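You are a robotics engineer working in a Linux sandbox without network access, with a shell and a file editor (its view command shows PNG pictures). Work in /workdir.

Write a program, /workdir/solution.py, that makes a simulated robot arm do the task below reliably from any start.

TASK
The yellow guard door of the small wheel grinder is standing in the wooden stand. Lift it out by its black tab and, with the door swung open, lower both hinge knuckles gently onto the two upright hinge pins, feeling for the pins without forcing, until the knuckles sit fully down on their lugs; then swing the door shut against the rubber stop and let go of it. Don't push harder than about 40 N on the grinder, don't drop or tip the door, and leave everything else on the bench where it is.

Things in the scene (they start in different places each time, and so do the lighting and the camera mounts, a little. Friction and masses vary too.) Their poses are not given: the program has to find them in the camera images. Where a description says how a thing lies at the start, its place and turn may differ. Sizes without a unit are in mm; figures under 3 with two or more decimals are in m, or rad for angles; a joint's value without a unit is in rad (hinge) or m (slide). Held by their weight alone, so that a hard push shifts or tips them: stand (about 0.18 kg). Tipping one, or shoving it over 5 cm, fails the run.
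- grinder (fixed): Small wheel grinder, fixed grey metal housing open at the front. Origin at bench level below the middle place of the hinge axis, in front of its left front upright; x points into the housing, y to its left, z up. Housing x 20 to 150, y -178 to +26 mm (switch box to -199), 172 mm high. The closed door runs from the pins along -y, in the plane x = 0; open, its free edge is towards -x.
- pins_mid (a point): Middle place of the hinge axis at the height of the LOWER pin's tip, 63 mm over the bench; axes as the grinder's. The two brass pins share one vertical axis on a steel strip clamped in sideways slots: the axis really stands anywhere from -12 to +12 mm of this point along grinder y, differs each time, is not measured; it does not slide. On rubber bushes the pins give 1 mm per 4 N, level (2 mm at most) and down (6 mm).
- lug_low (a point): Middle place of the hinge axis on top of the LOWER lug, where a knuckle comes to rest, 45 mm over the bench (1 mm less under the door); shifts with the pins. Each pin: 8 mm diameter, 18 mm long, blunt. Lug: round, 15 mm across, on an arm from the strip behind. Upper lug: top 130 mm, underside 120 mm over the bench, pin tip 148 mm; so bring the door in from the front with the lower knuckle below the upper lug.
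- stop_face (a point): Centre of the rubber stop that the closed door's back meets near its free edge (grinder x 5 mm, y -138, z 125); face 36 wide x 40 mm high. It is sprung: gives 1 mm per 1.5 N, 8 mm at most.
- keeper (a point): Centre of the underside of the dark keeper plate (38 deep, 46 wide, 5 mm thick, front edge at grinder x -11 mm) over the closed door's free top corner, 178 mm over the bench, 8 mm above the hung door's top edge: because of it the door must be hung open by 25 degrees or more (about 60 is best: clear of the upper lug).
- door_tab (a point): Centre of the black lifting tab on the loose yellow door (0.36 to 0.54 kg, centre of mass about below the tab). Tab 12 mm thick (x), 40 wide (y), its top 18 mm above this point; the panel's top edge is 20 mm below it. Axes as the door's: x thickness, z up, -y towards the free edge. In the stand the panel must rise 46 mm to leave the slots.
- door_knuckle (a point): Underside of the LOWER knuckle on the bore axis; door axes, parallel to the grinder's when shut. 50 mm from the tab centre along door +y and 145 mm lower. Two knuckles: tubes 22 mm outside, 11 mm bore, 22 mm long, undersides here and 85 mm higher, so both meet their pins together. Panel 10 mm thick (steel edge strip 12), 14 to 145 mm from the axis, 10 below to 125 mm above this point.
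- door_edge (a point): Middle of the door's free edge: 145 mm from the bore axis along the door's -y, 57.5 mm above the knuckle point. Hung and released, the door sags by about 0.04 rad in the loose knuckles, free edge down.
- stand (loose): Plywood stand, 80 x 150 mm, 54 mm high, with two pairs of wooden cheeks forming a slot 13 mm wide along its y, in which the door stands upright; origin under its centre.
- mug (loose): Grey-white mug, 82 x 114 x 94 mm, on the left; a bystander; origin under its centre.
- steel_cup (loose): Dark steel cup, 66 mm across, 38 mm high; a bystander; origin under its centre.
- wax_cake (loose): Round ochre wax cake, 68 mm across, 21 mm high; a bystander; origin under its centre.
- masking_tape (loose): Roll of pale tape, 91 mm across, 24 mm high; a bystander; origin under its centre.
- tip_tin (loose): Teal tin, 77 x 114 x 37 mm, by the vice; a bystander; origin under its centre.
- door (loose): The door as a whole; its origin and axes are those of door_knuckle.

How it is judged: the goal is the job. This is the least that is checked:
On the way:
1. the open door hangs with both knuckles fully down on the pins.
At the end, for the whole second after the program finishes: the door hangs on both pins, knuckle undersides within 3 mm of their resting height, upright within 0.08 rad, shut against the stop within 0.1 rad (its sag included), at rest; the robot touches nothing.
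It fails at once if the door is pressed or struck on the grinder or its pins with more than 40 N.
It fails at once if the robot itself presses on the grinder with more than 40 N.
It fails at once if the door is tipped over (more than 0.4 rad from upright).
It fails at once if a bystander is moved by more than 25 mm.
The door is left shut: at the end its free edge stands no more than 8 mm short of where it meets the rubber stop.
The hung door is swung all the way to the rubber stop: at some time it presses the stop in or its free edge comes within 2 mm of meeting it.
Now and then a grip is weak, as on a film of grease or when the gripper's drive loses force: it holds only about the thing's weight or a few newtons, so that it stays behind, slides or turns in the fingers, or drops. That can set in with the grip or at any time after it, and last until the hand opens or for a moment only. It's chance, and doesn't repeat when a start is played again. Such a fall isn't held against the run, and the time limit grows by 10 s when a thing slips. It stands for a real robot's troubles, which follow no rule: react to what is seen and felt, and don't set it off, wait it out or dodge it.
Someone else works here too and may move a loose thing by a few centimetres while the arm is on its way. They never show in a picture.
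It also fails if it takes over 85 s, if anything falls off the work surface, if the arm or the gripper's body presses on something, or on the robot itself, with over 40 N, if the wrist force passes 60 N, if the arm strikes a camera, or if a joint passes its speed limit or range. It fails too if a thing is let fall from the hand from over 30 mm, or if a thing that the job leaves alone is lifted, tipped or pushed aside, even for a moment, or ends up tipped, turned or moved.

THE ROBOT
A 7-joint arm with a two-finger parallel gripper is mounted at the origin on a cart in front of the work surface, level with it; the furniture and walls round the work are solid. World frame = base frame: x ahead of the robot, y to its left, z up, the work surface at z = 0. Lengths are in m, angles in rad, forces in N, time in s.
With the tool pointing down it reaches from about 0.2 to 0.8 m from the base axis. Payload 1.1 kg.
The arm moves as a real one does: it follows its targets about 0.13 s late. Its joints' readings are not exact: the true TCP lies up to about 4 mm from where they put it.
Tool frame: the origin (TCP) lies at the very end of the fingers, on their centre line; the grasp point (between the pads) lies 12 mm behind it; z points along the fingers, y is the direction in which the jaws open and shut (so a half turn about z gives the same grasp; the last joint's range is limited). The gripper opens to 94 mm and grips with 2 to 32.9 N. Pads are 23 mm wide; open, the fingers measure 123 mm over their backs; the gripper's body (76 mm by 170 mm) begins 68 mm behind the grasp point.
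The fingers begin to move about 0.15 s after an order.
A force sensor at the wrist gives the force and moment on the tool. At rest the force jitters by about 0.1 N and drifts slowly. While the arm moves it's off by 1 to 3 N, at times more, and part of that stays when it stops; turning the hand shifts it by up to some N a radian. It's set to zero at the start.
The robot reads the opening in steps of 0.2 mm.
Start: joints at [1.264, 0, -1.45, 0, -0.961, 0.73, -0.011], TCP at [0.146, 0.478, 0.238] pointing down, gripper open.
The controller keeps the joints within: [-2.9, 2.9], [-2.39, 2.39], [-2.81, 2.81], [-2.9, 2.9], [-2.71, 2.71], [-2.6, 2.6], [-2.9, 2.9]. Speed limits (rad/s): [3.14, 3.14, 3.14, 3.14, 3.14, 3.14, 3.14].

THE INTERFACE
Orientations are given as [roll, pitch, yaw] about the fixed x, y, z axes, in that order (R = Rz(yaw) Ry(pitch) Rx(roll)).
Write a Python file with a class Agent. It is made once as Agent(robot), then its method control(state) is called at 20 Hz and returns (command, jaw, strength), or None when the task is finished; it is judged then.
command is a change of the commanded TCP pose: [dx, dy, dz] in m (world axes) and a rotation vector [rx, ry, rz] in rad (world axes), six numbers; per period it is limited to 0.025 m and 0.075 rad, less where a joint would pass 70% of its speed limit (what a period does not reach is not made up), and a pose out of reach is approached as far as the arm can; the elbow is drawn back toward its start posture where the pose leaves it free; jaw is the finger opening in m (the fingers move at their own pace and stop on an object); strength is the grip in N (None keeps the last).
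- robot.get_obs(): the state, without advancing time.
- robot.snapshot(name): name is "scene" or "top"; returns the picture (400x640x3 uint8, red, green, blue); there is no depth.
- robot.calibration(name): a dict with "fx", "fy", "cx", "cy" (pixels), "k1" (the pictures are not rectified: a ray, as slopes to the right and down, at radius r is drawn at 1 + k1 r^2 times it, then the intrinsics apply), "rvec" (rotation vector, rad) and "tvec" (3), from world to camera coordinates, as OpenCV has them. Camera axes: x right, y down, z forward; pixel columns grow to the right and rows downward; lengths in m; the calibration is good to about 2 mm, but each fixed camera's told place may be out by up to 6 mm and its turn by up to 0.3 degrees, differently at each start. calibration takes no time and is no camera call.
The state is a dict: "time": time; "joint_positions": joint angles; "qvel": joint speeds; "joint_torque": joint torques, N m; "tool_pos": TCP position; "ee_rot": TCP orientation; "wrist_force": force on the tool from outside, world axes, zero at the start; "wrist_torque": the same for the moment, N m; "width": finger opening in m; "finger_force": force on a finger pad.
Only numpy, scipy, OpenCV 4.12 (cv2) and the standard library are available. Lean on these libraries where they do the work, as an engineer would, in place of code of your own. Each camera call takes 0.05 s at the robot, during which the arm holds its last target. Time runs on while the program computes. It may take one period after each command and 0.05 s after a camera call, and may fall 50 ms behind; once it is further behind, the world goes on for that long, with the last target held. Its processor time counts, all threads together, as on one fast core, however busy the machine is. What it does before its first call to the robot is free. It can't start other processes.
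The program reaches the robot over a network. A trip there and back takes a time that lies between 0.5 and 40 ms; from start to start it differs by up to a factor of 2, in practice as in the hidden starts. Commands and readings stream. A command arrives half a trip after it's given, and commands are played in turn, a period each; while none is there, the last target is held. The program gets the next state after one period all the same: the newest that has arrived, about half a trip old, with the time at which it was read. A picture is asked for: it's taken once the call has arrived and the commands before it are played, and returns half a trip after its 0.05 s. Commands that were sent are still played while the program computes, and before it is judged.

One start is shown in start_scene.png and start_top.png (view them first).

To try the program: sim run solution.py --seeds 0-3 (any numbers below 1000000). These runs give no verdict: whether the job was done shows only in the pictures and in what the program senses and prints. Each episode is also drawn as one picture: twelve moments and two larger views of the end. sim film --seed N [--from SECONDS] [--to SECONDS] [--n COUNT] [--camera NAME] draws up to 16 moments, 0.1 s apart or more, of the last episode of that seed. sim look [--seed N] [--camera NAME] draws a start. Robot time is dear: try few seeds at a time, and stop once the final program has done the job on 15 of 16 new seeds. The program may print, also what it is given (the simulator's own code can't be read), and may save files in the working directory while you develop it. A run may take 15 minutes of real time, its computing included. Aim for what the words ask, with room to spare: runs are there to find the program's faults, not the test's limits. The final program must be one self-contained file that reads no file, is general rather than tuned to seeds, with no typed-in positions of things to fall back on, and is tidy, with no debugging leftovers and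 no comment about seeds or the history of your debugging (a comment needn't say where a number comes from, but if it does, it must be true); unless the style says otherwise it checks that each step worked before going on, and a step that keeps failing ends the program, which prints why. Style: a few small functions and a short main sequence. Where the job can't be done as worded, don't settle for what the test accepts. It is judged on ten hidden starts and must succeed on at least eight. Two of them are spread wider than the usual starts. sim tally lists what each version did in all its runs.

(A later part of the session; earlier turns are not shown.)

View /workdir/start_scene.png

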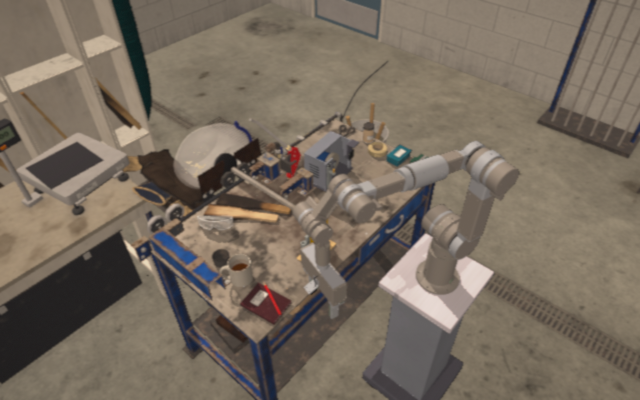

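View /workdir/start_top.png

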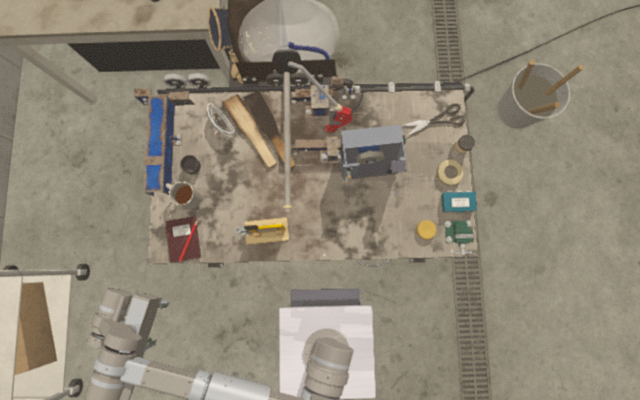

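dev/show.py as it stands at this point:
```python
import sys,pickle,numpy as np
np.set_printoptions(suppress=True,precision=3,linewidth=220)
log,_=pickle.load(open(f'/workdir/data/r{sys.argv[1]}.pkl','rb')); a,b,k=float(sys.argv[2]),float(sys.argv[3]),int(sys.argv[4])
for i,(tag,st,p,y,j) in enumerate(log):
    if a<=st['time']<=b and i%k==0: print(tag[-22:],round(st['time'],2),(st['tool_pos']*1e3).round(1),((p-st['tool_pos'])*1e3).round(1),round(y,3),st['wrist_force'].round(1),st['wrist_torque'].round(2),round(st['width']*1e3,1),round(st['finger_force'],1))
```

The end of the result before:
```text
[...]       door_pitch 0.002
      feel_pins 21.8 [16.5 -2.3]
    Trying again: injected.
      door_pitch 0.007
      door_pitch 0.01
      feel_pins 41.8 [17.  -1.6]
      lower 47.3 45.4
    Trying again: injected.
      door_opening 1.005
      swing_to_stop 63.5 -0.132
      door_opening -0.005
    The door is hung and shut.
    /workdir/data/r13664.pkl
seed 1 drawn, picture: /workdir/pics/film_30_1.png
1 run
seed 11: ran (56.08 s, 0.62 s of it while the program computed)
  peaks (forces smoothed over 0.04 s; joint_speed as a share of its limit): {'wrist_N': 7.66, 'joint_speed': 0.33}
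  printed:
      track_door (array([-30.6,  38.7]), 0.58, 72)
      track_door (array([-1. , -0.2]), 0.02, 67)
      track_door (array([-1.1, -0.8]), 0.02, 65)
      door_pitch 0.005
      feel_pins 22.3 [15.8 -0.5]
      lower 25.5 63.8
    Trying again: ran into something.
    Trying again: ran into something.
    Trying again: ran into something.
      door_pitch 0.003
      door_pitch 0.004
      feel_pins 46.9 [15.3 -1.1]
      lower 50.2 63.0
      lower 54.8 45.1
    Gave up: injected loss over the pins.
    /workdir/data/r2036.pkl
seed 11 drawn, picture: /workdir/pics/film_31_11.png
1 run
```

```bash
cd /workdir; python3 dev/show.py 2036 25 27.5 1; python3 dev/show.py 2036 50 55 3; echo;  python3 dev/show.py 13664 22 33 4;echo; python3 dev/show.py 13664 57 64 4
```

View /workdir/pics/film_30_1.png

```text
door/seat/seat/_/lower 25.03 [ 474.4 -124.1  201.8] [ 0.2  0.9 -2.8] -1.234 [-0.1 -0.  -4.9] [ 0.01 -0.01  0.  ] 11.8 32.8
door/seat/seat/_/lower 25.08 [ 474.5 -124.1  201.5] [ 0.2  1.  -2.9] -1.234 [-0.2 -0.1 -4.8] [ 0.01 -0.02  0.  ] 11.8 32.8
door/seat/seat/_/lower 25.13 [ 474.5 -124.1  201.2] [ 0.2  1.1 -3. ] -1.234 [-0.2 -0.2 -4.8] [ 0.01 -0.02 -0.  ] 11.8 32.8
door/seat/seat/_/lower 25.18 [ 474.5 -124.1  200.9] [ 0.2  1.1 -3.1] -1.234 [-0.2 -0.4 -4.7] [ 0.01 -0.02  0.  ] 11.8 32.8
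door/seat/seat/_/lower 25.23 [ 474.5 -124.1  200.5] [ 0.2  1.2 -3.1] -1.234 [-0.1 -0.3 -4.6] [ 0.01 -0.01  0.01] 11.8 32.8
door/seat/seat/_/lower 25.28 [ 474.5 -124.1  200.2] [ 0.2  1.3 -3.2] -1.234 [-0.3 -0.6 -4.7] [ 0.01 -0.02 -0.  ] 11.8 32.8
door/seat/seat/_/lower 25.33 [ 474.5 -124.1  199.8] [ 0.2  1.4 -3.2] -1.234 [-0.3 -0.6 -4.7] [ 0.01 -0.01  0.01] 11.8 32.8
door/seat/seat/_/lower 25.38 [ 474.5 -124.1  199.5] [ 0.2  1.5 -3.3] -1.234 [-0.5 -0.5 -4.8] [ 0.01 -0.02  0.  ] 11.8 32.8
door/seat/seat/_/lower 25.43 [ 474.5 -124.1  199.1] [ 0.2  1.5 -3.3] -1.234 [-0.2 -0.4 -4.7] [ 0.01 -0.01 -0.  ] 11.8 32.8
door/seat/seat/_/lower 25.48 [ 474.5 -124.1  198.8] [0.2 1.5 0. ] -1.234 [-1.3 -0.8 -2.1] [-0.    0.07  0.01] 11.8 32.7
r/seat/seat/place/move 25.53 [ 474.7 -124.1  198.7] [0.  1.5 0.4] -1.234 [-1.4 -0.7  1. ] [0.12 0.03 0.03] 11.8 32.8
r/seat/seat/place/move 25.58 [ 474.7 -124.1  198.6] [-0.   1.2  1.4] -1.234 [-1.3 -0.2  1. ] [ 0.13 -0.02  0.02] 11.8 32.8
r/seat/seat/place/move 25.63 [ 474.7 -124.2  198.7] [0.  0.9 2.8] -1.234 [-1.2 -0.2  1. ] [ 0.14 -0.02  0.02] 11.8 32.8
r/seat/seat/place/move 25.68 [ 474.7 -124.1  198.6] [0.1 0.5 4.4] -1.234 [-1.1 -0.3  1. ] [ 0.14 -0.02  0.02] 11.8 32.8
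r/seat/seat/place/move 25.73 [ 474.6 -124.1  198.6] [0.2 0.1 5.8] -1.234 [-0.1 -0.2  0. ] [ 0.09 -0.24 -0.01] 11.8 32.8
r/seat/seat/place/move 25.78 [ 474.3 -124.   198.8] [ 0.6 -0.2  6.6] -1.234 [ 0.5  0.  -3.3] [ 0.05 -0.25 -0.01] 11.8 32.8
r/seat/seat/place/move 25.83 [ 473.6 -123.8  199.4] [-0.1  0.7 -2.9] -1.234 [-1.1  0.3 -5.1] [ 0.07  0.12 -0.  ] 11.8 32.7
door/regrip/place/move 25.88 [ 473.8 -123.9  200.6] [-0.5  0.9 -4.1] -1.234 [-0.5 -0.2 -4.4] [-0.04  0.02 -0.  ] 11.8 32.7
door/regrip/place/move 25.93 [ 474.3 -124.1  201.4] [-1.4  1.1 -4.8] -1.234 [ 1.3 -0.6 -3.4] [-0.1  -0.27  0.  ] 11.8 32.8
door/regrip/place/move 25.98 [ 474.4 -124.   201.2] [-2.3  1.2 -4.5] -1.234 [-1.4 -0.6 -3.6] [-0.08  0.15  0.  ] 11.8 32.8
door/regrip/place/move 26.03 [ 475.5 -124.   200.5] [-4.5  1.3 -3.8] -1.234 [ 0.5 -0.3 -4.5] [-0.   -0.16  0.  ] 11.8 32.8
door/regrip/place/move 26.08 [ 475.3 -123.6  199.3] [-5.6  1.2 -2.5] -1.234 [-0.2  0.5 -4.4] [ 0.06 -0.06 -0.  ] 11.8 32.8
door/regrip/place/move 26.13 [ 474.7 -123.4  198.3] [ 2.9 -0.5 -0.2] -1.234 [-1.7 -0.8  6. ] [-0.1  -0.13 -0.01] 11.8 32.8
door/regrip/place/move 26.18 [ 474.7 -123.4  198.1] [ 2.8 -0.6  0. ] -1.234 [-0.4 -0.3  2.7] [ 0.07 -0.35 -0.03] 11.8 32.8
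door/regrip/place/move 26.23 [ 474.6 -123.4  198.1] [ 2.5 -0.5 -0. ] -1.234 [-0.2 -0.4  2.5] [ 0.09 -0.38  0.  ] 11.8 32.8
door/regrip/place/move 26.28 [ 474.6 -123.4  198.1] [ 1.7 -0.3  0. ] -1.234 [-1.2 -0.4  3. ] [ 0.13 -0.27  0.  ] 11.8 32.8
door/regrip/place/move 26.33 [ 474.8 -123.4  198.2] [ 0.5 -0.1 -0.1] -1.234 [-1.1 -0.3  2.5] [ 0.16 -0.25  0.01] 11.8 32.8
door/regrip/place/move 26.38 [ 474.9 -123.4  198.3] [-0.9  0.1 -0.1] -1.234 [-1.  -0.2  1.7] [ 0.17 -0.26  0.01] 11.8 32.8
door/regrip/place/move 26.43 [ 474.9 -123.4  198.3] [-2.5  0.4 -0.1] -1.234 [-0.7  0.1  1.6] [ 0.18 -0.28  0.  ] 11.8 32.8
door/regrip/place/move 26.48 [ 474.9 -123.4  198.3] [-4.3  0.7 -0.2] -1.234 [-0.8  0.1  1.5] [ 0.17 -0.28  0.01] 11.8 32.8
door/regrip/place/move 26.53 [ 475.  -123.5  198.3] [-6.3  1.1 -0.2] -1.234 [-0.7  0.   1.5] [ 0.17 -0.29  0.01] 11.8 32.8
door/regrip/place/move 26.58 [ 474.9 -123.4  198.5] [-8.5  1.5 -0.3] -1.234 [ 0.8  0.2 -1.6] [ 0.13 -0.39 -0.  ] 11.8 32.8
door/regrip/place/move 26.63 [ 473.9 -123.2  198.7] [-9.9  1.7 -0.5] -1.234 [ 0.5 -0.4 -1.3] [-0.01 -0.36 -0.02] 11.8 32.8
door/regrip/place/move 26.68 [ 472.  -122.7  198.6] [-10.6   1.6  -0.5] -1.234 [ 0.4 -0.5 -1.1] [ 0.   -0.4  -0.02] 11.8 32.8
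door/regrip/place/move 26.73 [ 469.6 -122.   198.7] [-10.9   1.5  -0.5] -1.234 [ 0.7 -0.  -1.2] [-0.   -0.35 -0.02] 11.8 32.8
door/regrip/place/move 26.78 [ 466.8 -121.3  198.7] [-10.9   1.2  -0.5] -1.234 [ 0.5 -0.1 -1.6] [ 0.01 -0.32 -0.02] 11.8 32.8
door/regrip/place/move 26.83 [ 463.9 -120.5  198.7] [-10.9   1.   -0.6] -1.234 [ 0.3 -0.1 -2. ] [ 0.01 -0.29 -0.01] 11.8 32.8
door/regrip/place/move 26.88 [ 460.9 -119.7  198.6] [ 3.  -0.5 -0. ] -1.234 [ 0.2 -0.2 -4.5] [-0.01 -0.13  0.  ] 11.8 32.8
door/regrip/place/move 26.93 [ 457.2 -118.7  198.2] [ 6.4 -1.5  0.4] -1.234 [-0.5  0.6 -5.1] [ 0.06  0.02 -0.  ] 11.8 32.8
door/regrip/place/move 26.98 [ 455.2 -118.1  198.1] [ 8.  -2.   0.4] -1.234 [-3.3  1.1 -3.7] [ 0.19  0.58 -0.  ] 11.8 32.8
door/regrip/place/move 27.03 [ 455.8 -118.3  197.9] [ 6.4 -1.7  0.7] -1.234 [-0.9  0.5 -4.3] [ 0.09  0.17 -0.  ] 11.8 32.8
door/regrip/place/move 27.08 [ 457.1 -118.7  197.7] [ 3.8 -1.1  0.9] -1.234 [-0.3 -0.3 -4.5] [ 0.03 -0.01 -0.  ] 11.8 32.8
door/regrip/place/move 27.13 [ 458.8 -118.9  197.9] [ 0.5 -0.6  0.7] -1.234 [ 0.4 -0.5 -4.3] [ 0.01 -0.09  0.  ] 11.8 32.8
door/regrip/place/move 27.18 [ 459.6 -118.9  198.2] [-2.2 -0.3  0.3] -1.234 [ 0.4 -0.  -4.3] [ 0.  -0.1 -0. ] 11.8 32.8
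door/regrip/place/move 27.23 [ 459.6 -118.8  198.1] [-4.3 -0.   0.3] -1.234 [-0.2 -0.  -4.9] [ 0.    0.05 -0.  ] 11.8 32.8
door/regrip/place/move 27.28 [ 459.6 -118.9  198.2] [-6.8  0.4  0.3] -1.234 [ 0.5 -0.1 -4.4] [-0.03 -0.12  0.  ] 11.8 32.8
door/regrip/place/move 27.33 [ 459.6 -118.9  198.7] [-9.4  0.8 -0.3] -1.234 [-0.2 -0.1 -4.8] [ 0.01  0.01 -0.01] 11.8 32.8
door/regrip/place/move 27.38 [ 459.1 -118.7  199.6] [-11.6   1.1  -1.2] -1.234 [-0.1  0.  -4.2] [ 0.03  0.03 -0.  ] 11.8 32.8
door/regrip/place/move 27.43 [ 457.5 -118.3  200.1] [-13.    1.1  -1.8] -1.234 [ 0.5  0.1 -4.6] [-0.02 -0.11 -0.  ] 11.8 32.8
door/regrip/place/move 27.48 [ 454.8 -117.5  200.1] [-13.1   0.8  -1.8] -1.234 [ 0.2 -0.  -4.6] [-0.01 -0.06 -0.  ] 11.8 32.8
door/seat/seat/_/lower 50.07 [ 473.9 -124.8  198.8] [ 0.2  1.6 -3.4] -1.234 [-0.5  0.1 -4.2] [ 0.   -0.01 -0.  ] 11.8 32.9
r/seat/seat/place/move 50.22 [ 474.3 -124.8  197.9] [-0.2  1.7  0.4] -1.234 [-1.1  0.2  0.2] [0.16 0.   0.02] 11.8 32.9
r/seat/seat/place/move 50.37 [ 474.5 -124.8  197.8] [-0.1  0.5  4.4] -1.234 [-1.2 -0.4  0.8] [ 0.01  0.01 -0.01] 11.8 32.9
r/seat/seat/place/move 50.52 [ 473.  -124.   198.6] [ 1.5 -1.1  6.4] -1.234 [-0.8 -0.3 -4.4] [-0.03  0.14  0.  ] 11.8 32.9
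r/seat/seat/place/move 50.67 [ 474.3 -124.3  202.6] [ 0.8 -0.2  2.4] -1.234 [-0.2  0.2 -4.2] [ 0.03 -0.04 -0.  ] 11.8 32.9
r/seat/seat/place/move 50.82 [ 474.9 -124.5  204.8] [0.9 0.8 0.2] -1.234 [-0.8 -0.3 -4.6] [ 0.   -0.01 -0.01] 11.8 32.9
seat/seat/_/lower/rest 50.97 [ 475.6 -124.   205.3] [ 0.2  0.4 -0.4] -1.234 [-0.3 -0.2 -4.5] [-0.01 -0.02 -0.  ] 11.8 32.9
seat/seat/_/lower/rest 51.12 [ 476.  -123.5  205.4] [-0.1 -0.1 -0.5] -1.234 [-0.6 -0.  -4.5] [ 0.01 -0.02 -0.01] 11.8 32.9
door/seat/seat/_/lower 51.27 [ 476.1 -123.5  205.6] [-0.3 -0.1 -1.4] -1.234 [-0.5 -0.  -4.5] [ 0.   -0.02 -0.  ] 11.8 32.9
door/seat/seat/_/lower 51.42 [ 476.1 -123.5  205.6] [-0.3 -0.2 -2.6] -1.234 [-0.6 -0.4 -4.6] [-0.03 -0.01 -0.  ] 11.8 32.9
door/seat/seat/_/lower 51.57 [ 476.2 -123.   205.6] [-0.5 -0.8 -3.8] -1.234 [-0.8 -0.4 -4.6] [-0.   -0.01  0.  ] 11.8 32.9
door/seat/seat/_/lower 51.72 [ 477.1 -123.2  205.6] [-1.8 -0.7 -5. ] -1.234 [-0.8  0.  -4.8] [ 0.01 -0.01  0.  ] 11.8 32.9
door/seat/seat/_/lower 51.87 [ 476.7 -123.1  203.9] [-1.8 -1.  -4.5] -1.234 [-0.5 -0.  -4.6] [-0.   -0.01 -0.01] 11.8 32.9
door/seat/seat/_/lower 52.02 [ 475.1 -122.7  200.9] [-0.2 -1.6 -2.7] -1.234 [-0.8  0.4 -4.6] [ 0.   -0.01 -0.01] 11.8 32.9
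door/seat/seat/_/lower 52.17 [ 474.5 -122.5  199.3] [ 0.8 -2.1 -2.3] -1.234 [-0.2 -0.  -4.5] [ 0.   -0.01  0.  ] 11.8 32.9
door/seat/seat/_/lower 52.32 [ 475.3 -122.7  198.6] [ 0.5 -2.2 -2.8] -1.234 [-0.3  0.1 -4.4] [-0.   -0.03 -0.  ] 11.8 32.9
door/seat/seat/_/lower 52.47 [ 476.  -122.9  197. ] [-0.2 -2.3 -2.4] -1.234 [-0.2  0.2 -4.7] [ 0.   -0.01 -0.  ] 11.8 32.9
door/seat/seat/_/lower 52.62 [ 476.2 -123.   195.6] [-0.5 -2.5 -2.2] -1.234 [-0.1  0.3 -5.1] [-0.   -0.02 -0.  ] 11.8 32.9
door/seat/seat/_/lower 52.77 [ 476.3 -123.1  194.4] [-0.7 -2.6 -2.3] -1.234 [-0.3  0.4 -4.6] [ 0.08 -0.04  0.  ] 11.8 32.9
door/seat/seat/_/lower 52.92 [ 476.1 -124.2  193.3] [-0.6 -1.5 -2.4] -1.234 [ 0.2  1.3 -4.2] [ 0.35 -0.12  0.06] 11.8 32.9
door/seat/seat/_/lower 53.07 [ 476.  -124.5  192.2] [-0.5 -0.9 -2.4] -1.234 [ 0.4  2.2 -4. ] [ 0.56 -0.19  0.09] 11.8 32.9
door/seat/seat/_/lower 53.22 [ 475.9 -124.6  190.9] [-0.4 -0.5 -2.4] -1.234 [ 0.5  2.5 -3.8] [ 0.58 -0.23  0.09] 11.8 32.9
door/seat/seat/_/lower 53.37 [ 475.9 -124.5  189.7] [-0.3 -0.1 -2.4] -1.234 [ 0.6  2.4 -3.8] [ 0.58 -0.26  0.08] 11.8 32.9
door/seat/seat/_/lower 53.52 [ 475.8 -124.5  188.5] [-0.1  0.4 -2.4] -1.234 [ 0.4  2.5 -3.7] [ 0.6  -0.28  0.09] 11.8 32.9
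door/seat/seat/_/lower 53.67 [ 475.8 -124.5  187.3] [ 0.1  1.  -2.3] -1.234 [ 0.8  2.9 -3.7] [ 0.64 -0.31  0.09] 11.8 32.9
door/seat/seat/_/lower 53.82 [ 475.7 -124.5  186.1] [ 0.3  1.6 -2.3] -1.234 [ 0.7  3.  -3.8] [ 0.67 -0.32  0.1 ] 11.8 32.9
door/seat/seat/_/lower 53.97 [ 475.7 -124.5  184.9] [ 0.6  2.4 -2.3] -1.234 [ 0.8  3.2 -3.9] [ 0.7  -0.32  0.1 ] 11.8 32.9
door/seat/seat/_/lower 54.12 [ 475.8 -123.6  183.6] [ 0.7  2.3 -2.2] -1.234 [ 0.1  0.7 -4. ] [ 0.2  -0.15  0.02] 11.8 32.9
door/seat/seat/_/lower 54.27 [ 475.8 -121.9  182.1] [ 1.   0.8 -1.9] -1.234 [-0.5  0.2 -4.5] [ 0.01 -0.02 -0.01] 11.8 32.9
door/seat/seat/_/lower 54.42 [ 476.8 -120.9  181.1] [ 0.1 -0.3 -2.2] -1.234 [-0.3  0.4 -4.8] [ 0.   -0.02 -0.  ] 11.8 32.9
door/seat/seat/_/lower 54.57 [ 476.9 -120.7  180.2] [-0.1 -0.8 -2.4] -1.234 [-1.3 -0.4 -0.7] [-0.1   0.13 -0.  ] 11.8 32.9
door/seat/seat/_/lower 54.72 [ 477.4 -121.1  180.1] [-0.7 -0.7  0. ] -1.234 [-2.4 -0.   4.1] [0.09 0.3  0.03] 11.8 32.9

door/regrip/place/move 22.13 [502.5 -66.2 190.1] [-7.2 -1.9 -0.9] -0.865 [ 0.1  0.1 -4.4] [ 0.01 -0.05 -0.01] 11.8 32.7
door/regrip/place/move 22.33 [495.5 -65.2 190.1] [-10.4  -7.4  -0.7] -0.865 [-0.   0.1 -3.8] [ 0.02 -0.04 -0.01] 11.8 32.7
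door/regrip/place/move 22.53 [485.  -69.8 190.4] [-11.2  -7.8  -0.7] -0.865 [-0.3  0.2 -4.1] [ 0.03 -0.03 -0.01] 11.8 32.7
door/regrip/place/move 22.73 [473.6 -76.6 190.7] [-9.2 -5.2 -0.8] -0.865 [-0.1 -0.5 -4.2] [ 0.02 -0.02  0.  ] 11.8 32.7
door/regrip/place/move 22.93 [464.2 -81.4 190.9] [-5.3 -2.8 -0.9] -0.865 [ 0.   0.4 -3.7] [ 0.01 -0.01 -0.  ] 11.8 32.7
door/regrip/place/move 23.13 [459.1 -83.9 191. ] [-1.1  0.5 -1.4] -0.865 [-0.5  0.1 -4.2] [ 0.01 -0.    0.01] 11.8 32.7
door/regrip/place/move 23.33 [458.  -83.9 190.2] [-1.5  8.9 -4. ] -0.865 [-0.3  0.1 -3.7] [ 0.01 -0.05 -0.01] 11.8 32.7
door/regrip/place/move 23.53 [455.8 -77.8 186.6] [-1.3 13.2 -4.7] -0.865 [-0.1 -0.2 -4.3] [ 0.   -0.02 -0.01] 11.8 32.7
door/regrip/place/move 23.73 [454.3 -65.5 182.6] [-0.6  5.5 -2.6] -0.865 [-0.6  0.1 -4.5] [ 0.07 -0.03  0.  ] 11.8 32.7
/hang_door/regrip/rest 23.93 [453.7 -60.2 180.9] [-0.   0.2 -0.9] -0.865 [-0.1  0.1 -4.4] [ 0.05 -0.03  0.  ] 11.8 32.7
rsist/hang_door/regrip 24.2 [453.8 -60.  180.7] [-0.2  0.  -3.7] -0.865 [-0.1 -0.  -3.7] [ 0.02 -0.03 -0.  ] 11.8 32.7
rsist/hang_door/regrip 24.4 [452.8 -59.9 178. ] [ 0.8 -0.1 -4. ] -0.865 [-0.2  0.1 -4.4] [ 0.02 -0.03 -0.01] 11.8 32.7
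rsist/hang_door/regrip 24.6 [452.7 -59.8 175.6] [ 0.9 -0.1 -4.6] -0.865 [-0.3  0.1 -4.3] [ 0.04 -0.03  0.  ] 11.8 32.7
rsist/hang_door/regrip 24.8 [453.7 -60.  173.5] [-0.   0.  -5.5] -0.865 [-0.2  0.2 -4.2] [ 0.03 -0.02 -0.01] 11.8 32.7
rsist/hang_door/regrip 25.0 [453.9 -59.8 170. ] [-0.2 -0.1 -5. ] -0.865 [ 0.1 -0.2 -4.1] [ 0.01 -0.02  0.01] 11.8 32.7
rsist/hang_door/regrip 25.2 [453.8 -59.4 165.9] [-0.2 -0.6 -3.9] -0.865 [-0.1  0.1 -3.8] [ 0.02 -0.02 -0.01] 11.8 32.7
rsist/hang_door/regrip 25.4 [453.9 -59.4 162.7] [-0.2 -0.6 -3.7] -0.865 [-0.3  0.1 -3.9] [ 0.03 -0.02 -0.  ] 11.8 32.7
rsist/hang_door/regrip 25.6 [453.8 -59.4 159.7] [-0.2 -0.5 -3.7] -0.865 [-0.1  0.1 -4. ] [ 0.03 -0.02 -0.  ] 11.8 32.7
rsist/hang_door/regrip 25.8 [453.8 -59.4 156.7] [-0.2 -0.6 -3.7] -0.865 [-0.2  0.2 -4.1] [ 0.03 -0.03 -0.01] 11.8 32.7
rsist/hang_door/regrip 26.0 [453.8 -59.4 153.7] [-0.2 -0.6 -3.7] -0.865 [-0.1  0.  -3.9] [ 0.02 -0.02  0.  ] 11.8 32.7
rsist/hang_door/regrip 26.2 [453.8 -59.4 150.6] [-0.2 -0.6 -3.6] -0.865 [-0.2  0.2 -4.3] [ 0.02 -0.03 -0.  ] 11.8 32.7
rsist/hang_door/regrip 26.4 [453.8 -59.4 147.6] [-0.2 -0.6 -3.6] -0.865 [-0.2 -0.  -4.3] [ 0.03 -0.03 -0.  ] 11.8 32.7
rsist/hang_door/regrip 26.6 [454.1 -59.5 145.4] [-0.5 -0.5  0. ] -0.865 [-1.  -0.2  2.5] [0.03 0.23 0.01] 11.8 32.7
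ng_door/regrip/set_jaw 26.8 [454.4 -59.5 145.4] [-0.7 -0.5 -0. ] -0.865 [-2.2 -0.6  7.7] [0.06 0.48 0.01] 11.8 32.7
ng_door/regrip/set_jaw 27.0 [454.4 -59.5 145.2] [-0.7 -0.5  0.1] -0.865 [ 0.1 -0.2  0.2] [-0.   -0.02 -0.01] 14.8 0.0
/hang_door/regrip/move 27.2 [454.  -59.4 145.2] [-0.4 -0.5  0.1] -0.865 [-0.2 -0.2 -0.1] [0. 0. 0.] 18.5 0.0
/hang_door/regrip/move 27.4 [453.8 -59.4 145.2] [ 0.5 -0.1 -0.1] -0.865 [-0.1 -0.  -0.2] [-0.    0.01 -0.  ] 21.6 0.0
/regrip/take_door/rest 27.6 [453.7 -59.4 145.2] [ 0.7  0.  -0.2] -0.865 [-0.2 -0.1 -0.2] [-0.    0.01  0.  ] 21.9 0.0
take_door/close_on_tab 27.8 [453.6 -59.4 145.2] [ 0.8  0.  -0.2] -0.865 [-0.2 -0.1 -0.3] [ 0.    0.01 -0.  ] 21.9 0.0
take_door/close_on_tab 28.0 [453.9 -59.4 145.4] [ 0.5  0.1 -0.4] -0.865 [-0.1 -0.2  0.1] [-0.  0. -0.] 21.4 0.0
take_door/close_on_tab 28.2 [454.4 -58.7 145.6] [-0.1 -0.6 -0.6] -0.865 [-0.   0.  -0.1] [0.   0.01 0.01] 17.0 0.0
door/close_on_tab/rest 28.4 [454.5 -58.6 145.6] [-0.1 -0.7 -0.6] -0.865 [-0.2  0.1 -0.1] [ 0.01  0.01 -0.01] 12.1 0.9
door/close_on_tab/rest 28.6 [454.6 -58.7 145.6] [-0.2 -0.7 -0.6] -0.865 [ 0.3 -0.6 -0.6] [-0.14 -0.14  0.01] 11.8 32.9
/regrip/take_door/move 28.8 [454.6 -58.7 145.7] [-0.2 -0.7  3.1] -0.865 [ 0.2 -0.6 -0.7] [-0.14 -0.13  0.01] 11.8 32.9
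/regrip/take_door/move 29.0 [454.3 -58.6 148.2] [ 0.1 -0.7 10.1] -0.865 [ 0.4  0.2 -4.1] [ 0.02 -0.06  0.  ] 11.8 32.9
/regrip/take_door/rest 29.2 [454.3 -58.6 155.7] [ 0.1 -0.7  4.3] -0.865 [-0.3  0.  -4.1] [ 0.02 -0.04  0.  ] 11.8 32.9
/regrip/take_door/rest 29.4 [454.5 -58.6 159.7] [-0.2 -0.7  0.3] -0.865 [-0.5  0.2 -4.2] [ 0.02 -0.02  0.  ] 11.8 32.9
door/regrip/place/move 29.6 [454.6 -58.6 160.6] [-0.1 -1.3  0.2] -0.865 [-0.1  0.  -3.9] [ 0.03 -0.04 -0.  ] 11.8 32.9
door/regrip/place/move 29.8 [454.4 -58.6 161.5] [ 0.8 -5.9  4.4] -0.865 [-0.6 -0.  -4.5] [ 0.04 -0.01 -0.  ] 11.8 32.9
door/regrip/place/move 30.0 [455.8 -61.6 167.7] [  0.5 -10.4   6.8] -0.865 [ 0.1  0.3 -4.4] [ 0.03 -0.03  0.  ] 11.8 32.9
door/regrip/place/move 30.2 [457.  -70.8 177.3] [ 0.4 -8.6  5.8] -0.865 [-0.3  0.3 -4.6] [ 0.03 -0.03 -0.  ] 11.8 32.9
door/regrip/place/move 30.4 [458.1 -79.  186.9] [-0.1 -4.9  1.4] -0.865 [ 0.1  0.5 -3.9] [ 0.02 -0.02 -0.01] 11.8 32.9
persist/hang_door/rest 30.6 [458.5 -83.6 190.3] [-0.3 -1.  -1.3] -0.865 [ 0.1  0.1 -4.1] [ 0.01 -0.03 -0.  ] 11.8 32.9
_pins/touch/place/move 30.86 [458.2 -84.1 189.8] [ 2.  -0.  -0.8] -0.865 [-0.1  0.2 -4.1] [ 0.03 -0.04  0.  ] 11.8 32.9
_pins/touch/place/move 31.06 [459.8 -84.4 189.8] [ 8.7  1.8 -0.8] -0.865 [-0.5  0.1 -4.2] [ 0.03 -0.03  0.  ] 11.8 32.9
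_/feel_pins/touch/rest 31.26 [467.  -85.5 189.4] [ 2.   2.9 -0.4] -0.865 [ 0.1 -0.1 -3.9] [ 0.02 -0.11 -0.  ] 11.8 32.9
pins/_/feel_pins/touch 31.46 [468.4 -83.4 189.5] [ 1.   1.  -0.5] -0.865 [-0.3 -0.  -3.8] [ 0.03 -0.03  0.  ] 11.8 32.9
pins/_/feel_pins/touch 31.66 [469.2 -82.2 189.8] [ 1.7  0.1 -0.8] -0.865 [-0.4 -0.2 -4.1] [ 0.02 -0.04  0.  ] 11.8 32.9
pins/_/feel_pins/touch 31.86 [471.2 -81.7 190. ] [ 1.3 -0.2 -1. ] -0.865 [-0.8 -0.1 -4. ] [ 0.03 -0.02 -0.01] 11.8 32.9
pins/_/feel_pins/touch 32.06 [472.8 -81.4 189.8] [ 1.3 -0.2 -0.8] -0.865 [-0.3  0.  -4.1] [ 0.04 -0.03 -0.  ] 11.8 32.9
pins/_/feel_pins/touch 32.26 [474.4 -81.1 189.8] [ 1.3 -0.2 -0.8] -0.865 [-0.6 -0.1 -4.1] [ 0.03 -0.02  0.  ] 11.8 32.9
pins/_/feel_pins/touch 32.46 [476.  -80.8 189.8] [ 1.3 -0.2 -0.8] -0.865 [-0.6  0.2 -3.9] [ 0.02 -0.02  0.  ] 11.8 32.9
pins/_/feel_pins/touch 32.66 [477.5 -80.5 189.8] [ 1.3 -0.2 -0.8] -0.865 [-0.5 -0.1 -3.9] [ 0.02 -0.03  0.  ] 11.8 32.9
pins/_/feel_pins/touch 32.86 [479.1 -80.3 189.8] [ 1.3 -0.2 -0.8] -0.865 [-0.5 -0.1 -3.8] [ 0.03 -0.03 -0.  ] 11.8 32.9

t/shut_door/place/move 57.02 [520.9 -79.  208.9] [ -0.1  -0.5 -10.6] -0.823 [-0.3  0.1  0.2] [-0.01  0.01  0.  ] 40.1 0.0
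t/shut_door/place/move 57.22 [520.9 -79.  198.7] [-0.1 -0.5 -8. ] -0.823 [-0.2  0.5 -0.2] [-0.    0.01 -0.  ] 40.1 0.0
t/shut_door/place/move 57.42 [520.9 -79.  191.2] [-0.1 -0.6 -4.7] -0.823 [-0.3 -0.   0.5] [-0.01  0.01 -0.01] 40.1 0.0
sist/shut_door/set_jaw 57.62 [520.9 -79.  187.4] [-0.1 -0.5 -1.4] -0.823 [-0.3  0.2  0.4] [-0.01  0.01 -0.01] 40.1 0.0
sist/shut_door/set_jaw 57.82 [521.  -79.  186.9] [-0.2 -0.5 -0.9] -0.823 [0.1 0.1 0.4] [ 0.    0.01 -0.  ] 38.1 0.0
sist/shut_door/set_jaw 58.02 [521.  -79.  186.9] [-0.3 -0.5 -0.9] -0.823 [0.2 0.2 0.4] [-0.    0.01 -0.  ] 32.5 0.0
sist/shut_door/set_jaw 58.22 [521.  -79.4 186.9] [-0.2 -0.2 -0.9] -0.823 [-0.3  0.4  0.3] [-0.    0.01 -0.01] 26.6 0.0
p/_/swing_to_stop/rest 58.42 [521.  -79.5 186.9] [-0.2 -0.1 -0.9] -0.823 [-0.1  0.5  0.2] [-0.    0.01 -0.01] 20.7 0.0
o_stop/_/swing_to_stop 58.62 [521.  -79.5 186.9] [-0.1 -0.2 -0.9] -0.821 [-0.1  0.4  0.2] [-0.01  0.01 -0.01] 18.0 0.0
o_stop/_/swing_to_stop 58.82 [520.9 -79.5 186.9] [ 1.1 -1.4 -0.9] -0.786 [-0.1  0.4  0.2] [-0.01  0.02 -0.  ] 18.0 0.0
o_stop/_/swing_to_stop 59.02 [521.3 -80.1 184.5] [ 3.6 -3.4  1.5] -0.711 [-0.2 -0.   0.2] [ 0.    0.01 -0.01] 18.0 0.0
o_stop/_/swing_to_stop 59.22 [522.5 -82.7 182.2] [ 6.8 -4.2  3.8] -0.598 [-0.4  0.2  0.2] [ 0.02  0.03 -0.01] 18.0 0.1
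o_stop/_/swing_to_stop 59.42 [527.1 -86.1 182.2] [ 7.4 -3.8  3.8] -0.478 [-0.2 -0.2  0.1] [-0.01  0.03  0.01] 18.0 0.1
o_stop/_/swing_to_stop 59.62 [532.3 -89.1 182.2] [ 7.7 -3.2  3.8] -0.358 [-0.   0.4  0.5] [ 0.03  0.02 -0.01] 18.0 0.1
o_stop/_/swing_to_stop 59.82 [537.7 -91.5 182.2] [ 8.  -2.6  3.8] -0.238 [ 0.   0.6 -0.3] [ 0.03  0.02 -0.01] 18.0 0.1
o_stop/_/swing_to_stop 60.02 [543.4 -93.2 182.1] [ 7.6 -1.9  3.9] -0.129 [-0.3  0.2  0. ] [ 0.04  0.03 -0.  ] 18.0 0.1
o_stop/_/swing_to_stop 60.22 [548.7 -94.3 182.1] [ 5.7 -1.1  3.9] -0.062 [-0.2 -0.1  0.1] [ 0.03  0.01 -0.  ] 18.0 0.1
o_stop/_/swing_to_stop 60.42 [551.8 -94.9 182.3] [ 4.5 -0.6  3.7] -0.023 [-0.5  0.2 -0.6] [0.02 0.05 0.  ] 18.0 0.1
o_stop/_/swing_to_stop 60.62 [555.6 -95.5 185.2] [1.9 0.  0.8] -0.0 [0.1 0.4 0. ] [0.   0.01 0.  ] 18.0 0.0
o_stop/_/swing_to_stop 60.82 [557.2 -95.8 186.4] [ 1.3  0.3 -0.4] 0.02 [-0.5  0.2 -0.3] [0.04 0.06 0.  ] 18.0 0.2
o_stop/_/swing_to_stop 61.02 [557.9 -95.9 186.5] [ 1.6  0.4 -0.5] 0.04 [-1.   1.5 -0.3] [0.17 0.19 0.01] 18.0 0.5
/swing_to_stop/set_jaw 61.22 [558.3 -96.  186.4] [ 1.7  0.5 -0.4] 0.05 [-2.9  2.3  0. ] [0.34 0.48 0.01] 18.0 1.3
/swing_to_stop/set_jaw 61.42 [558.7 -96.  186.4] [ 1.3  0.6 -0.4] 0.05 [-3.6  2.6 -0.3] [0.42 0.63 0.01] 18.5 1.7
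/swing_to_stop/set_jaw 61.62 [559.3 -96.1 186.5] [ 0.7  0.6 -0.5] 0.05 [-2.7  2.4 -1.1] [ 0.43  0.5  -0.  ] 19.4 1.3
/swing_to_stop/set_jaw 61.82 [559.8 -96.3 186.7] [ 0.2  0.8 -0.7] 0.05 [-1.8  1.1 -1.4] [0.16 0.36 0.01] 20.7 1.0
/swing_to_stop/set_jaw 62.02 [560.3 -96.4 187. ] [-0.4  0.9 -1. ] 0.05 [-1.3  0.8 -1. ] [0.12 0.26 0.01] 21.9 0.7
/swing_to_stop/set_jaw 62.22 [560.7 -96.5 187.1] [-0.7  1.  -1.1] 0.05 [-0.2  0.5  0.1] [0.05 0.08 0.  ] 23.1 0.2
/swing_to_stop/set_jaw 62.42 [561.2 -95.8 187.5] [-1.3  0.3 -1.5] 0.05 [-0.2 -0.2 -0.1] [-0.07  0.08  0.01] 24.4 0.2
/swing_to_stop/set_jaw 62.62 [561.4 -95.4 187.7] [-1.5 -0.  -1.7] 0.05 [ 0.3  0.2 -0.1] [-0.01 -0.    0.  ] 25.6 0.0
/swing_to_stop/set_jaw 62.82 [561.5 -95.4 187.7] [-1.5 -0.1 -1.7] 0.05 [0.2 0.  0.1] [-0.01 -0.    0.  ] 26.8 0.0
/swing_to_stop/set_jaw 63.02 [561.5 -95.4 187.7] [-1.5 -0.1 -1.7] 0.05 [ 0.2  0.1 -0. ] [-0.   -0.    0.01] 27.8 0.0
/swing_to_stop/set_jaw 63.22 [561.6 -94.9 187.7] [-1.6 -0.6 -1.7] 0.05 [ 0.4  0.4 -0.1] [-0. -0.  0.] 29.0 0.0
/swing_to_stop/set_jaw 63.42 [561.5 -94.9 187.7] [-1.6 -0.6 -1.7] 0.05 [ 0.2  0.3 -0. ] [-0. -0. -0.] 30.3 0.0
_door/withdraw/set_jaw 63.62 [561.5 -94.9 187.7] [-1.6 -0.6 -1.7] 0.05 [ 0.3  0.3 -0.1] [-0.01  0.01  0.01] 31.5 0.0
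hut_door/withdraw/move 63.82 [561.5 -94.9 187.7] [-1.6 -0.6  1.7] 0.05 [ 0.4  0.3 -0. ] [-0. -0.  0.] 35.2 0.0
```

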